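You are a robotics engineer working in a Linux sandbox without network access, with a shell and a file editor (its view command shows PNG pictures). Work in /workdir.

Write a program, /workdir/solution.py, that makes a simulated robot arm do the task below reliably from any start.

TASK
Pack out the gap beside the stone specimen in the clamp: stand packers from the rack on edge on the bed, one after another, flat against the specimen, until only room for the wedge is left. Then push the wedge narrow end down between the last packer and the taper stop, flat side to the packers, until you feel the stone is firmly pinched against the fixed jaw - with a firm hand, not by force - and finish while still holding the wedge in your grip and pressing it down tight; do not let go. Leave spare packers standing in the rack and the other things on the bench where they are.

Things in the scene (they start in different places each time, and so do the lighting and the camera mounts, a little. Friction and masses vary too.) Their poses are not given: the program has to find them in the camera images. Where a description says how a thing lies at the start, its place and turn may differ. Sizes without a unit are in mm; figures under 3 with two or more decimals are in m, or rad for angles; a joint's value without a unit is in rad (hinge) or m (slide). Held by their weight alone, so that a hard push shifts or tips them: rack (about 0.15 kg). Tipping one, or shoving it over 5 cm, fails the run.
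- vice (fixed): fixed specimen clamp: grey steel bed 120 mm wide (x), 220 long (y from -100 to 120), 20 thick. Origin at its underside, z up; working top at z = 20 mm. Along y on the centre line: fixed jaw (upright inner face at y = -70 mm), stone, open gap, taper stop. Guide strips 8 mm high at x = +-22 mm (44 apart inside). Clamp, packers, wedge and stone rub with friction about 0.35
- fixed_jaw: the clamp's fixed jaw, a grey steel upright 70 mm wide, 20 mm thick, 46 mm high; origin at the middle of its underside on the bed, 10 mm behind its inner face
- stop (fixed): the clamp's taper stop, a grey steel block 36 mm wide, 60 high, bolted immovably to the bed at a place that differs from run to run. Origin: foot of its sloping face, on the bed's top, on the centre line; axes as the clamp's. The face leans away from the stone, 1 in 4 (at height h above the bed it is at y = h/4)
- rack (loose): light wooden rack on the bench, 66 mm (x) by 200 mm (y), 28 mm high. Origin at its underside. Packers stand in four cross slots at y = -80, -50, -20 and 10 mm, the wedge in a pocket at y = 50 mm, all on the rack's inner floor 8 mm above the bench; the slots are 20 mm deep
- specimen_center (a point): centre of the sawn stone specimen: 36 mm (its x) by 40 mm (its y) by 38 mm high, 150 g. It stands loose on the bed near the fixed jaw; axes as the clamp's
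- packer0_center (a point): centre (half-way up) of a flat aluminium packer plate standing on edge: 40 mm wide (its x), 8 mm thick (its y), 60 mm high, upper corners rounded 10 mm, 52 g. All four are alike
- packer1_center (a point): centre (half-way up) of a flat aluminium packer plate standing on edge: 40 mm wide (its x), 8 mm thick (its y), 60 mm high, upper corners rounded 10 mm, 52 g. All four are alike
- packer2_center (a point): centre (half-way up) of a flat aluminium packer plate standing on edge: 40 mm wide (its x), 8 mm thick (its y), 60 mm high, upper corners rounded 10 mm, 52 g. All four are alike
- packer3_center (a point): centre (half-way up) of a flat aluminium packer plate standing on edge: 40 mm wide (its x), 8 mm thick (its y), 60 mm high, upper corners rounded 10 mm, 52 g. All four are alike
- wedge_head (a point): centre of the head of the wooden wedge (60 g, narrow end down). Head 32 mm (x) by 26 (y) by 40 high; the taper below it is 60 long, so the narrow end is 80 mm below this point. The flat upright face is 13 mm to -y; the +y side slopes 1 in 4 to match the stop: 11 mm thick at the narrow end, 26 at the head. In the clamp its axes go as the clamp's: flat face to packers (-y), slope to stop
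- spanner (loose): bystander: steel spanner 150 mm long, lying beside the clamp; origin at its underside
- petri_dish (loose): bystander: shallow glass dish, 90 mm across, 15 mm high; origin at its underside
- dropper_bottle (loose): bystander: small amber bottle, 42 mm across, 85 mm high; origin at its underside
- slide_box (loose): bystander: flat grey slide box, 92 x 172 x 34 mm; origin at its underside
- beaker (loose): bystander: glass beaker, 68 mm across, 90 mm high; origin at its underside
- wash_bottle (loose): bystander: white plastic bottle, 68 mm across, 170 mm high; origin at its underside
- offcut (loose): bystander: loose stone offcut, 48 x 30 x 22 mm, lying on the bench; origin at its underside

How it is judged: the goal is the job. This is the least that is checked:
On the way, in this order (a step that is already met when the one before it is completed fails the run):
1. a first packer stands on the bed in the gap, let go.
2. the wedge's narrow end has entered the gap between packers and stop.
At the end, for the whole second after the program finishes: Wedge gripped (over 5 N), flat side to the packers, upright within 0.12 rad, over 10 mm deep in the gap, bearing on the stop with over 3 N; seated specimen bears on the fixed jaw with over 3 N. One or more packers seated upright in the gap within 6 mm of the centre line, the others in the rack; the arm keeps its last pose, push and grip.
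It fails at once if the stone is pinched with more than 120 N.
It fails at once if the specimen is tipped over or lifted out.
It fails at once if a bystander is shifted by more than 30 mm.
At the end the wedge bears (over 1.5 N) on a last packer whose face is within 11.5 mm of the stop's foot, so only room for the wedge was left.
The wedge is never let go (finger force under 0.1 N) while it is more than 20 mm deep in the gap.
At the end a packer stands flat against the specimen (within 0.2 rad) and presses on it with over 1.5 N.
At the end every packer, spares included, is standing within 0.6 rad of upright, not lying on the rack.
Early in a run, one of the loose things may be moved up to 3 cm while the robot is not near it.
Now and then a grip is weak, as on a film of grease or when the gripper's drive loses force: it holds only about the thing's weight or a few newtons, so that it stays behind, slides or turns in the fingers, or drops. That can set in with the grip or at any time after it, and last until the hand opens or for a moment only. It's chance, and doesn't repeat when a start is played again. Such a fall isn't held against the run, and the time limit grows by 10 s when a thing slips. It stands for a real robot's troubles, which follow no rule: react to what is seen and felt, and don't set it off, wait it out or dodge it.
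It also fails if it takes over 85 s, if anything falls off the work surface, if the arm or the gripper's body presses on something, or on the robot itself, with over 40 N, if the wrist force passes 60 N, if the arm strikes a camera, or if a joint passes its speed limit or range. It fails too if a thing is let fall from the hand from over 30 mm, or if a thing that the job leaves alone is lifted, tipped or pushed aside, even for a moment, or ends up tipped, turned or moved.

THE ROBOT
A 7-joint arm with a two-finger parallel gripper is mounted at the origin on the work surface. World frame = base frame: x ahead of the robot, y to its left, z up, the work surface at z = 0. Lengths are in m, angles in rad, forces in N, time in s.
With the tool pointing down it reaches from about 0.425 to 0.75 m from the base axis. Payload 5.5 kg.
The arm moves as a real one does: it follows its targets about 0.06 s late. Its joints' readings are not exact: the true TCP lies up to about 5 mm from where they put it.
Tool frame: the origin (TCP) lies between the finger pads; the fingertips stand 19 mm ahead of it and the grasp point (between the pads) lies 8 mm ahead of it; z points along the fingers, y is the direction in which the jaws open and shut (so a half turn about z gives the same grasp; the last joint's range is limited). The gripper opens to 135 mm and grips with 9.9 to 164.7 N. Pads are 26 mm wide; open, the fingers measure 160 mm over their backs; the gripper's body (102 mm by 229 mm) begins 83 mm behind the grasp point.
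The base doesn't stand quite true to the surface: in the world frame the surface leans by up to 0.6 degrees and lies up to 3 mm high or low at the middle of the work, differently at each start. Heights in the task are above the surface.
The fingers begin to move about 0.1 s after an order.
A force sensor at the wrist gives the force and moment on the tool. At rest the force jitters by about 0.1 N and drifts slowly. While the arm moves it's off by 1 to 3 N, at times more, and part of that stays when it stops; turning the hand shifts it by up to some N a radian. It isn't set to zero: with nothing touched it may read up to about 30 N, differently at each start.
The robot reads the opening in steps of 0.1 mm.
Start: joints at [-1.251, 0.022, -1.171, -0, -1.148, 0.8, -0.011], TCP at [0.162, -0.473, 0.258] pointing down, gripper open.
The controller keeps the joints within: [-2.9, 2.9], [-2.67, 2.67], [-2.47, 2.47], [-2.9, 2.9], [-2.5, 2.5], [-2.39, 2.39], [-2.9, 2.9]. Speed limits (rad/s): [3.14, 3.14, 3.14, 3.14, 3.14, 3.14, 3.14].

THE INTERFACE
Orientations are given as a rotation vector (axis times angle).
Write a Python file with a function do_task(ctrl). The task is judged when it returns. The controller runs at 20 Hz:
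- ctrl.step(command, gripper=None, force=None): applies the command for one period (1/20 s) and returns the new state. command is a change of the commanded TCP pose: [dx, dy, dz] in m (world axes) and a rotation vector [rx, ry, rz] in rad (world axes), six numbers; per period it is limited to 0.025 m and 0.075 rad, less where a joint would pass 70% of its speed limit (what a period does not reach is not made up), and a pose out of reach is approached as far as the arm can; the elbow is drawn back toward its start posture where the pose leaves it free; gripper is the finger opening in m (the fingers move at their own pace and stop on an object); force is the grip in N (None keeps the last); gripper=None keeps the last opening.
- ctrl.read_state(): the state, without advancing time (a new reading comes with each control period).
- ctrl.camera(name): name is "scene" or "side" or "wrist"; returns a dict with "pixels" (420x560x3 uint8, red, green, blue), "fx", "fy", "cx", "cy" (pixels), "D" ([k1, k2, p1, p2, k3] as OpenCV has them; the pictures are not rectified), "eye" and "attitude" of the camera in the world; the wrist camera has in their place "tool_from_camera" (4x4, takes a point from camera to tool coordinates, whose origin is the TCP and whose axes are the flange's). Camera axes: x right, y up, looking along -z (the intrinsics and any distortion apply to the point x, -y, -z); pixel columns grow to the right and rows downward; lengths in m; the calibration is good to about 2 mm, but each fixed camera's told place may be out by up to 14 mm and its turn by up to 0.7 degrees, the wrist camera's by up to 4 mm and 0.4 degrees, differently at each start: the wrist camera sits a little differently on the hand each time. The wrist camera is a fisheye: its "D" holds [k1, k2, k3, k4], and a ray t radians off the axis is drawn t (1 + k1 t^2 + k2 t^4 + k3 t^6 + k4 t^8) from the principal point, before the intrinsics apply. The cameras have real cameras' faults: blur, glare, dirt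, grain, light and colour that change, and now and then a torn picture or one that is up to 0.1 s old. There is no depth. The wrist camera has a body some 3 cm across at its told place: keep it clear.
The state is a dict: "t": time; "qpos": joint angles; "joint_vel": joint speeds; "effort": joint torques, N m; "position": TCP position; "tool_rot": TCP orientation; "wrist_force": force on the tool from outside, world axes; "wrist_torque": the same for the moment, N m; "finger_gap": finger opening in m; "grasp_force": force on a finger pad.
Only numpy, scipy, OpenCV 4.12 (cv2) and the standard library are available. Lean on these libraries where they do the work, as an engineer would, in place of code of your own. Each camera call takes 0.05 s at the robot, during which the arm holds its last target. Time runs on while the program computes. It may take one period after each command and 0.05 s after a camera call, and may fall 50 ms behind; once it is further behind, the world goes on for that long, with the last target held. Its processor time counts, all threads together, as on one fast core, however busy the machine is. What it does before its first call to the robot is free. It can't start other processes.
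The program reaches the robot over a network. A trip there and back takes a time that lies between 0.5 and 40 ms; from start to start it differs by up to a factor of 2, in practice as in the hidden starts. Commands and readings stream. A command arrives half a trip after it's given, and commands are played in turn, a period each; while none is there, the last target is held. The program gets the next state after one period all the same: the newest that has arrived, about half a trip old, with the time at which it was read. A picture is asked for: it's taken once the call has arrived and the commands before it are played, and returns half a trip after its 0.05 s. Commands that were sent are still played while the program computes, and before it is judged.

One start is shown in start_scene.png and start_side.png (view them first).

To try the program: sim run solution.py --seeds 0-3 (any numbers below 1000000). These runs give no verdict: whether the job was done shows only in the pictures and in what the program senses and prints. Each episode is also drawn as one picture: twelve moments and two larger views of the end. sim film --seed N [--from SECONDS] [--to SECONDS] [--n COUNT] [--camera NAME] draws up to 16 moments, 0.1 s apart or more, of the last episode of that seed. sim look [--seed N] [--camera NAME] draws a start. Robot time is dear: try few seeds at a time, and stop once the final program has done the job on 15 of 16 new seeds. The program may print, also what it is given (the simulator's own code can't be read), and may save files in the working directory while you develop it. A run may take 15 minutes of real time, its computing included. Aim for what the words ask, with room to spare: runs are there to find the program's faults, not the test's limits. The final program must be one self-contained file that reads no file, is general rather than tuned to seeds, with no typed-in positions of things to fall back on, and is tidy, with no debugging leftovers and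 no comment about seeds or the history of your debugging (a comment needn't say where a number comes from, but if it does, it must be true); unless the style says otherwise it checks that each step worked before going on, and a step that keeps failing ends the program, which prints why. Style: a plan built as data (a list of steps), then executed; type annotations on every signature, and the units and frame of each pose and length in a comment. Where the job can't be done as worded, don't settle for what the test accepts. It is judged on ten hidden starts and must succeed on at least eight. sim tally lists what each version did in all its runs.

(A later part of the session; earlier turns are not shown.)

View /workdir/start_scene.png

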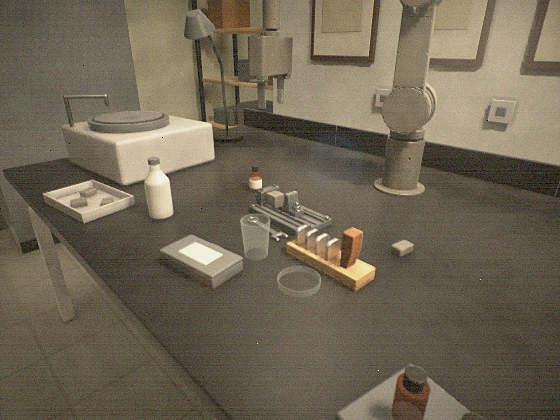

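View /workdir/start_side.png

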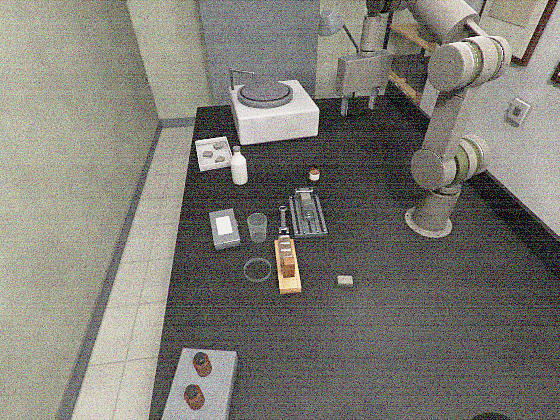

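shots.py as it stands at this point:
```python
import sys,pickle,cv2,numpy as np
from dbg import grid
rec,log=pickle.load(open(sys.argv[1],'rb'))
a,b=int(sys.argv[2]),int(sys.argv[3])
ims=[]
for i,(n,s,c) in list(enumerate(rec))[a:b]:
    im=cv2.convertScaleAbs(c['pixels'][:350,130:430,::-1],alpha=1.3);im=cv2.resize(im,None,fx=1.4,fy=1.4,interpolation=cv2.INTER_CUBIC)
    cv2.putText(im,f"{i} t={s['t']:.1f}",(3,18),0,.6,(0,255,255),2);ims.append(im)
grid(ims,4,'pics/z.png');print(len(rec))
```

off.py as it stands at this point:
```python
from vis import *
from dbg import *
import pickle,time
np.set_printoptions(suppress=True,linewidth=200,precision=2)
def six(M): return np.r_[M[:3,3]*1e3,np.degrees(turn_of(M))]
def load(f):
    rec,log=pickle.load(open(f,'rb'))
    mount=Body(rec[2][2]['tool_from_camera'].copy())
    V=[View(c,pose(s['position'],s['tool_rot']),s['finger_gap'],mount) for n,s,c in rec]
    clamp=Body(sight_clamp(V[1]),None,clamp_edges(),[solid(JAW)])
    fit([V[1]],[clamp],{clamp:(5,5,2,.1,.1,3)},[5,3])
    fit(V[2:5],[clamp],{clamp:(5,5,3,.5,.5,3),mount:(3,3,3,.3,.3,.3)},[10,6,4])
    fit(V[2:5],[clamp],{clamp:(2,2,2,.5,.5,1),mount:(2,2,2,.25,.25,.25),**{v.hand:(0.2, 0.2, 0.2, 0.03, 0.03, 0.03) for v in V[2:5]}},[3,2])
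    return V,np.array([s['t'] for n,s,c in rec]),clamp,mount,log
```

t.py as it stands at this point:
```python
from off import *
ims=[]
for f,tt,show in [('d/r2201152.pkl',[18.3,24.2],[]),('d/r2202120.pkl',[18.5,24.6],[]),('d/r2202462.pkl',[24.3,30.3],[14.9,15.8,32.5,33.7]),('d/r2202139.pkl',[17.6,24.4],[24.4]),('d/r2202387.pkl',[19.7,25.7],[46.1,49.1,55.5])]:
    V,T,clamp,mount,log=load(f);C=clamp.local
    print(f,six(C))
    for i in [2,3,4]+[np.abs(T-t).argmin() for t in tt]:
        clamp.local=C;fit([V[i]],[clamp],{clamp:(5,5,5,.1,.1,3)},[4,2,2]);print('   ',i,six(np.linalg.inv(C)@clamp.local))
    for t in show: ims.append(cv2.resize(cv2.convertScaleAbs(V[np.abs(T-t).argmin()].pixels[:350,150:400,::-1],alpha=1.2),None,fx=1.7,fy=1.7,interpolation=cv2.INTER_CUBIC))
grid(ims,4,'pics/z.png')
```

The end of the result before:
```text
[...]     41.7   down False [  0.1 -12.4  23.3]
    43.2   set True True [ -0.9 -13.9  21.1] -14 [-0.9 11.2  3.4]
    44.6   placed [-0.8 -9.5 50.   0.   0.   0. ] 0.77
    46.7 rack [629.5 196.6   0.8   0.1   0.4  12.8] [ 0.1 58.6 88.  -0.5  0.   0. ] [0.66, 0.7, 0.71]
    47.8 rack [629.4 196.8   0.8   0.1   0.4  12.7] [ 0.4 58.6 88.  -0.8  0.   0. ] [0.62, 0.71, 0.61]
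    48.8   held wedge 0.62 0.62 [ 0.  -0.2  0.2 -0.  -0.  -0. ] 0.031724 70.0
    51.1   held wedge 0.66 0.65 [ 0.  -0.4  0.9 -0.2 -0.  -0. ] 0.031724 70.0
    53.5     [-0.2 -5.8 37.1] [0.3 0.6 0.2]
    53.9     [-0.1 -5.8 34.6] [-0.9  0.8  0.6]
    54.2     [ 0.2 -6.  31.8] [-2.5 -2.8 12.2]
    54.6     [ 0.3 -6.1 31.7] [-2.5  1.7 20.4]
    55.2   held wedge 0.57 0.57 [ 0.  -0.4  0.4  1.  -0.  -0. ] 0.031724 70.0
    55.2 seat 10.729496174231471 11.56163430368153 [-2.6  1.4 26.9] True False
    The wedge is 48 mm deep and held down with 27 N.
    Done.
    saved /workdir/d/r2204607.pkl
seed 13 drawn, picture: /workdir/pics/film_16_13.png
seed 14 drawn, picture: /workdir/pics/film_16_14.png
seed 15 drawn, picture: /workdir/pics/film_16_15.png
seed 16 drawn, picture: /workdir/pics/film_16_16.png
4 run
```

```bash
cd /workdir; cat > gl.py <<'E'
import pickle,numpy as np,sys
np.set_printoptions(suppress=True,linewidth=200,precision=1)
rec,log=pickle.load(open(sys.argv[1],'rb'));a,b=map(float,sys.argv[2:4]);last=None
for c,g,f,s in log:
    if a<s['t']<b and (len(sys.argv)>4 or last is None or abs(s['grasp_force']-last)>1.5):
        print(f"{s['t']:.2f}",s['position']*1e3,s['wrist_force'],g,f,round(s['finger_gap']*1e3,1),round(s['grasp_force'],1));last=s['grasp_force']
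E
python3 gl.py d/r2205004.pkl 47 90; python3 gl.py d/r2205004.pkl 71.4 73.6 1;echo;  python3 gl.py d/r2204646.pkl 17.8 20.6 1; python3 shots.py d/r2204646.pkl 5 17
```

View /workdir/pics/z.png

```text
47.04 [546.3 209.5 176.9] [11.5 11.1 -7.9] None None 58.0 0.0
48.62 [550.4 256.9  94.2] [11.2  8.9 -4.1] 0.01 70 31.7 61.3
48.67 [550.5 256.7  94.2] [10.8  9.8 -0.1] 0.01 70 31.7 70.0
54.06 [ 595.9 -252.8  137.1] [11.6  9.  -5.1] None None 31.9 13.7
54.11 [ 595.9 -252.9  135.6] [11.2  9.  -5.2] None None 31.9 9.1
62.81 [550.9 256.1  85.3] [11.5  8.9 -4.7] 0.058 70 33.4 0.0
64.79 [551.1 256.1  95.7] [11.   8.9 -3.8] 0.01 70 31.7 61.1
64.84 [551.1 256.2  95.7] [11.   6.9  1.2] 0.01 70 31.7 70.0
64.99 [551.1 256.3  95.6] [11.   9.5 -1. ] None None 31.8 52.4
65.12 [550.8 256.1  95. ] [12.   8.6 -3.4] None None 31.9 15.6
72.53 [ 596.3 -253.7  116.6] [11.   8.4 -1.3] None None 31.7 70.0
73.30 [ 596.3 -253.7  116.6] [11.   8.1 -2.8] None 160.0 31.4 160.0
78.24 [551.  255.5  86.2] [11.   9.3 -5.3] 0.058 70 31.7 70.0
78.34 [551.2 255.1  86.2] [10.9  8.4 -5.3] 0.058 70 33.2 0.0
80.47 [551.9 256.1  95.7] [10.2  8.8 -4.2] 0.01 70 31.7 63.4
80.53 [551.9 256.2  95.7] [10.9  6.9  1.3] 0.01 70 31.7 70.0
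71.42 [ 596.4 -253.7  125.2] [11.5  9.4 -3.3] None None 31.9 15.5
71.47 [ 596.4 -253.7  124.8] [12.   9.1 -3.3] None None 31.9 15.5
71.53 [ 596.4 -253.7  124.4] [12.1  8.9 -3.3] None None 31.9 15.5
71.58 [ 596.4 -253.7  124. ] [11.9  9.2 -3.2] None None 31.9 15.5
71.62 [ 596.4 -253.7  123.6] [12.4  8.9 -3. ] None None 31.9 15.5
71.67 [ 596.3 -253.7  123.1] [12.4  9.3 -3. ] None None 31.9 15.5
71.72 [ 596.3 -253.7  122.7] [12.5  8.8 -2.9] None None 31.9 15.5
71.78 [ 596.3 -253.7  122.3] [12.6  9.  -3.2] None None 31.9 15.5
71.83 [ 596.3 -253.7  121.9] [12.2  9.8 -3.2] None None 31.9 15.5
71.88 [ 596.3 -253.7  121.5] [11.5  9.1 -3.3] None None 31.9 15.5
71.92 [ 596.4 -253.7  121.1] [11.6  9.1 -3.3] None None 31.9 15.5
71.97 [ 596.3 -253.7  120.7] [11.6  8.5 -3.3] None None 31.9 15.5
72.03 [ 596.3 -253.7  120.3] [11.5  8.9 -3.5] None None 31.9 15.5
72.08 [ 596.3 -253.7  119.9] [11.7  8.7 -3.3] None None 31.9 15.5
72.12 [ 596.3 -253.7  119.5] [11.6  8.8 -3.1] None None 31.9 15.5
72.17 [ 596.4 -253.7  119.1] [11.8  8.9 -3.6] None None 31.9 15.5
72.22 [ 596.3 -253.7  118.7] [11.9  9.  -3.3] None None 31.9 15.5
72.28 [ 596.3 -253.7  118.3] [11.7  8.9 -3.2] None None 31.9 15.5
72.33 [ 596.3 -253.7  117.9] [11.6  8.7 -3.2] None None 31.9 15.5
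72.38 [ 596.4 -253.7  117.5] [11.7  8.7 -2.9] None None 31.9 15.5
72.42 [ 596.4 -253.7  117.1] [11.6  9.1 -3.1] None None 31.9 15.5
72.47 [ 596.4 -253.7  116.7] [11.7  8.7 -3.7] None None 31.9 15.5
72.53 [ 596.3 -253.7  116.6] [11.   8.4 -1.3] None None 31.7 70.0
72.58 [ 596.3 -253.7  116.6] [11.2  8.4 -1.3] None None 31.7 70.0
72.88 [ 596.4 -253.7  116.6] [11.1  8.4 -1.2] None None 31.7 70.0
72.93 [ 596.3 -253.7  116.6] [11.   8.4 -1.1] None None 31.7 70.0
72.98 [ 596.4 -253.7  116.6] [10.9  8.5 -1.1] None None 31.7 70.0
73.30 [ 596.3 -253.7  116.6] [11.   8.1 -2.8] None 160.0 31.4 160.0
73.35 [ 596.3 -253.7  116.6] [11.1  8.  -2.6] None None 31.3 160.0
73.40 [ 596.3 -253.7  116.6] [11.1  8.2 -2.7] None None 31.3 160.0
73.45 [ 596.3 -253.7  116.6] [11.1  8.1 -2.6] None None 31.3 160.0
73.50 [ 596.4 -253.7  116.7] [ 9.5  9.8 -7.7] None None 31.3 160.0
73.55 [ 596.9 -253.8  117.8] [ 9.7 14.7 -8.4] None None 31.3 160.0

17.82 [ 604.  -197.9   72.7] [-3.6 38.9 10.9] None None 39.4 40.0
17.88 [ 604.  -197.9   72.1] [-3.1 39.3 10.5] None None 39.4 40.0
17.93 [ 604.  -197.9   72. ] [-3.  39.3 10.9] None None 39.4 40.0
17.98 [ 603.9 -197.9   72. ] [-3.  39.4 11.1] None None 39.4 40.0
18.02 [ 603.9 -197.9   72. ] [-3.1 39.6 10.9] None None 39.4 40.0
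18.07 [ 603.9 -197.9   72. ] [-3.  39.5 11.1] None None 39.4 40.0
18.12 [ 604.  -197.9   72. ] [-2.9 39.5 11.1] None None 39.4 40.0
18.18 [ 603.9 -198.2   72. ] [-2.8 39.1 11.2] None None 39.4 40.0
18.23 [ 603.7 -198.6   72. ] [-3.2 39.4 10.8] None None 39.4 40.0
18.27 [ 603.6 -198.9   72. ] [-2.8 39.3 10.8] None None 39.4 40.0
18.32 [ 603.5 -199.3   72. ] [-3.  39.6 10.7] None None 39.4 40.0
18.38 [ 603.3 -199.6   71.8] [-2.3 40.1 10.8] None None 39.4 40.0
18.43 [ 603.1 -199.8   71.4] [-2.6 40.2 10.7] None None 39.4 40.0
18.48 [ 602.9 -200.1   71.2] [-2.7 39.9 10.7] None None 39.4 40.0
18.52 [ 602.8 -200.4   71. ] [-2.5 39.7 10.6] None None 39.4 40.0
18.57 [ 602.7 -200.6   70.9] [-2.2 42.3 11.5] None None 39.4 40.0
18.62 [ 602.6 -200.7   70.9] [-1.3 44.9 12.4] None None 39.6 40.0
18.68 [ 602.6 -200.7   70.8] [-1.7 43.6 11.9] None None 39.6 40.0
18.73 [ 602.6 -200.6   70.8] [-2.2 42.1 11.1] None None 39.4 40.0
18.77 [ 602.6 -200.6   70.8] [-2.3 42.2 11.3] None None 39.4 40.0
18.82 [ 602.6 -200.6   70.8] [-2.3 42.2 11.1] None None 39.4 40.0
18.88 [ 602.6 -200.6   70.8] [-2.2 42.2 11.1] None None 39.4 40.0
18.93 [ 602.6 -200.6   70.8] [-2.2 42.3 11.1] None None 39.4 40.0
18.98 [ 602.6 -200.6   70.8] [-2.2 42.2 11.2] None None 39.4 40.0
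19.02 [ 602.6 -200.7   70.8] [-2.2 42.  11.2] None None 39.4 40.0
19.07 [ 602.6 -200.6   70.8] [-2.3 42.2 11.2] None None 39.4 40.0
19.12 [ 602.6 -200.7   70.8] [-2.4 42.3 11.3] None None 39.4 40.0
19.18 [ 603.  -200.7   70.8] [-3.5 44.2 10.9] None None 39.6 40.0
19.23 [ 603.3 -200.8   70.7] [-2.1 45.  13.3] None None 39.6 40.0
19.27 [ 603.4 -200.9   70.3] [-2.3 46.3 12.9] None None 39.6 40.0
19.32 [ 603.6 -200.9   70.1] [-2.4 47.  13.2] None None 39.6 40.0
19.38 [ 603.6 -200.9   70. ] [-2.3 47.9 13.2] None None 39.6 40.0
19.43 [ 603.7 -200.9   69.8] [-2.7 48.3 12.9] None None 39.6 40.0
19.48 [ 603.8 -201.    69.7] [-2.8 48.7 13.2] None None 39.6 40.0
19.52 [ 603.9 -201.    69.6] [-2.8 49.3 13.1] None None 39.6 40.0
19.57 [ 604.  -201.    69.5] [-2.9 49.9 13.3] None None 39.6 40.0
19.62 [ 604.1 -201.    69.3] [-2.7 50.7 13.4] None None 39.6 40.0
19.68 [ 604.2 -201.1   69.3] [-2.8 51.1 13.6] None None 39.6 40.0
19.73 [ 604.3 -201.1   69.1] [-2.9 51.7 13.6] None None 39.6 40.0
19.77 [ 604.4 -201.1   69. ] [-2.8 52.4 13.8] None None 39.6 40.0
19.82 [ 604.6 -201.1   68.9] [-3.1 53.  14. ] None None 39.6 40.0
19.88 [ 604.7 -201.2   68.8] [-3.2 53.8 15. ] None None 39.6 40.0
19.93 [ 604.7 -201.2   68.7] [-3.6 54.1 17.6] None None 39.6 40.0
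19.98 [ 604.7 -201.2   68.8] [-3.7 54.1 17.5] 0.058 40 39.6 40.0
20.02 [ 604.7 -201.2   68.7] [-3.9 54.2 17.4] 0.058 40 39.6 40.0
20.07 [ 604.7 -201.4   68.7] [-4.  39.5 11.1] 0.058 40 40.3 0.0
20.12 [ 604.7 -201.5   68.7] [-2.1 39.9 11.2] 0.058 40 46.3 0.0
20.18 [ 604.7 -201.5   68.7] [-3.2 39.8 11.5] 0.058 40 53.6 0.0
20.23 [ 604.7 -201.5   68.8] [-2.6 39.5 11.6] 0.058 40 56.4 0.0
20.27 [ 604.7 -201.5   68.7] [-2.8 39.5 11.4] 0.058 40 57.5 0.0
20.32 [ 604.7 -201.5   68.8] [-2.7 39.3 11.4] 0.058 40 57.8 0.0
20.38 [ 604.7 -201.5   68.8] [-2.7 39.4 11.4] None None 57.9 0.0
20.43 [ 604.7 -201.5   68.7] [-2.6 39.1 11.1] None None 58.0 0.0
20.48 [ 605.6 -201.8   70.2] [-1.6 38.5  9.6] None None 58.0 0.0
20.52 [ 605.5 -201.7   75.2] [-0.9 39.3  7.9] None None 58.0 0.0
20.57 [ 604.2 -201.3   84.9] [-1.4 39.6  7.5] None None 58.0 0.0
29
```

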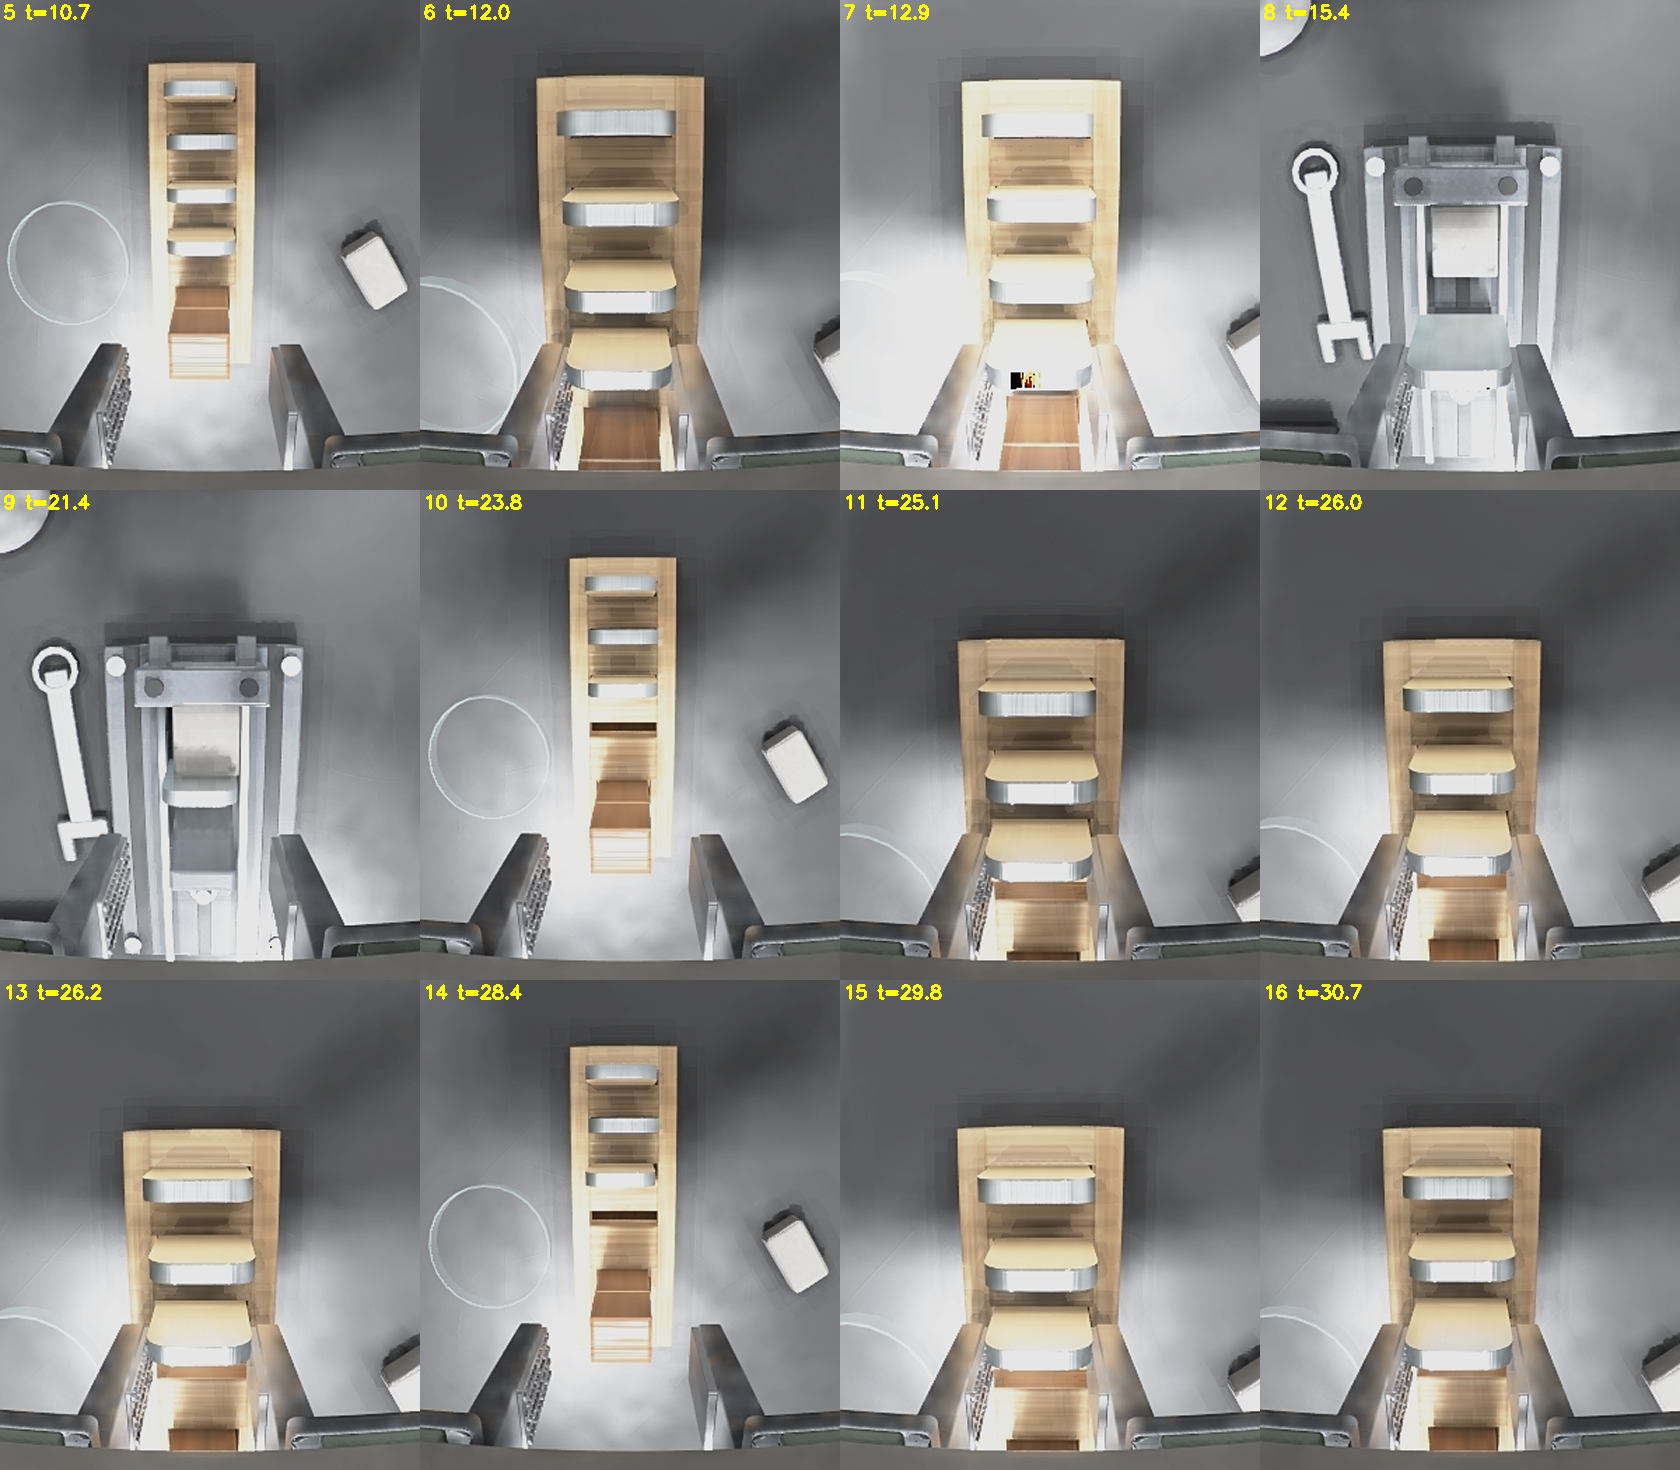

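```bash
cd /workdir; cat > t.py <<'E'
from off import *
import glob
ims=[]
for f in sorted(glob.glob('d/r22*.pkl')):
    V,T,clamp,mount,log=load(f);vs=V[2:5];print(f)
    for ch,sg in ((GREY,True),(WOOD,True),(GREY,False)):
        stone=Body(np.eye(4),clamp,outline(STONE,ch,sg,4),[solid(STONE)]);r=[]
        for y in range(-50,-38):
            q=[]
            for x in (-1.5,0,1.5):
                stone.local=pose((x*MM,y*MM,.039));q.append(support(vs,stone,[clamp,stone]))
            r.append(max(q))
        print('  ',ch,sg,np.array(r))
    if '2139' in f:
        stone.local=pose((0,-.049,.039));ims=[draw(v,[stone],scale=4,size=(140,140)) for v in vs]
grid(ims,3,'pics/z.png')
E
python3 t.py
```

View /workdir/pics/z.png

```text
d/r2201152.pkl
   0 True [0.8  0.74 0.54 0.46 0.46 0.49 0.46 0.43 0.46 0.44 0.38 0.41]
   1 True [0.38 0.37 0.33 0.3  0.27 0.25 0.22 0.21 0.19 0.19 0.19 0.18]
   0 False [0.81 0.78 0.71 0.66 0.66 0.65 0.6  0.58 0.58 0.57 0.56 0.55]
d/r2202120.pkl
   0 True [0.66 0.69 0.61 0.51 0.45 0.45 0.38 0.37 0.35 0.33 0.39 0.43]
   1 True [0.3  0.29 0.27 0.23 0.2  0.18 0.18 0.17 0.15 0.13 0.11 0.11]
   0 False [0.75 0.77 0.7  0.66 0.63 0.62 0.6  0.59 0.57 0.53 0.54 0.53]
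d/r2202139.pkl
   0 True [0.46 0.46 0.45 0.45 0.43 0.43 0.43 0.42 0.34 0.34 0.33 0.32]
   1 True [0.26 0.27 0.27 0.25 0.23 0.21 0.2  0.18 0.17 0.16 0.16 0.14]
   0 False [0.69 0.71 0.71 0.64 0.64 0.67 0.67 0.63 0.6  0.63 0.63 0.63]
d/r2202387.pkl
   0 True [0.46 0.59 0.58 0.43 0.33 0.25 0.31 0.3  0.26 0.26 0.27 0.29]
   1 True [0.32 0.33 0.33 0.3  0.25 0.23 0.21 0.2  0.18 0.16 0.15 0.14]
   0 False [0.7  0.74 0.74 0.67 0.62 0.61 0.58 0.57 0.54 0.53 0.51 0.49]
d/r2202462.pkl
   0 True [0.56 0.61 0.55 0.45 0.39 0.28 0.34 0.34 0.34 0.33 0.33 0.32]
   1 True [0.19 0.2  0.2  0.18 0.16 0.16 0.14 0.12 0.1  0.09 0.08 0.07]
   0 False [0.72 0.77 0.75 0.69 0.67 0.66 0.67 0.66 0.62 0.59 0.58 0.56]
d/r2204408.pkl
   0 True [0.5  0.53 0.51 0.46 0.42 0.35 0.39 0.33 0.32 0.34 0.35 0.35]
   1 True [0.14 0.13 0.13 0.13 0.14 0.16 0.15 0.12 0.11 0.1  0.1  0.08]
   0 False [0.67 0.69 0.61 0.6  0.59 0.58 0.59 0.6  0.58 0.54 0.5  0.48]
d/r2204607.pkl
   0 True [0.41 0.46 0.49 0.39 0.36 0.36 0.3  0.3  0.33 0.32 0.31 0.3 ]
   1 True [0.23 0.23 0.22 0.2  0.17 0.15 0.16 0.14 0.13 0.12 0.11 0.1 ]
   0 False [0.65 0.68 0.67 0.62 0.64 0.62 0.59 0.59 0.59 0.57 0.56 0.54]
d/r2204646.pkl
   0 True [0.44 0.6  0.61 0.48 0.38 0.28 0.34 0.31 0.27 0.28 0.3  0.3 ]
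   1 True [0.33 0.34 0.34 0.31 0.27 0.24 0.22 0.2  0.18 0.17 0.16 0.15]
   0 False [0.71 0.74 0.75 0.68 0.63 0.61 0.6  0.58 0.54 0.53 0.52 0.5 ]
d/r2205004.pkl
   0 True [0.63 0.66 0.63 0.54 0.5  0.46 0.43 0.42 0.44 0.43 0.4  0.41]
   1 True [0.24 0.24 0.24 0.2  0.17 0.14 0.15 0.14 0.13 0.12 0.11 0.09]
   0 False [0.7  0.74 0.71 0.67 0.65 0.62 0.61 0.6  0.59 0.58 0.54 0.53]
```

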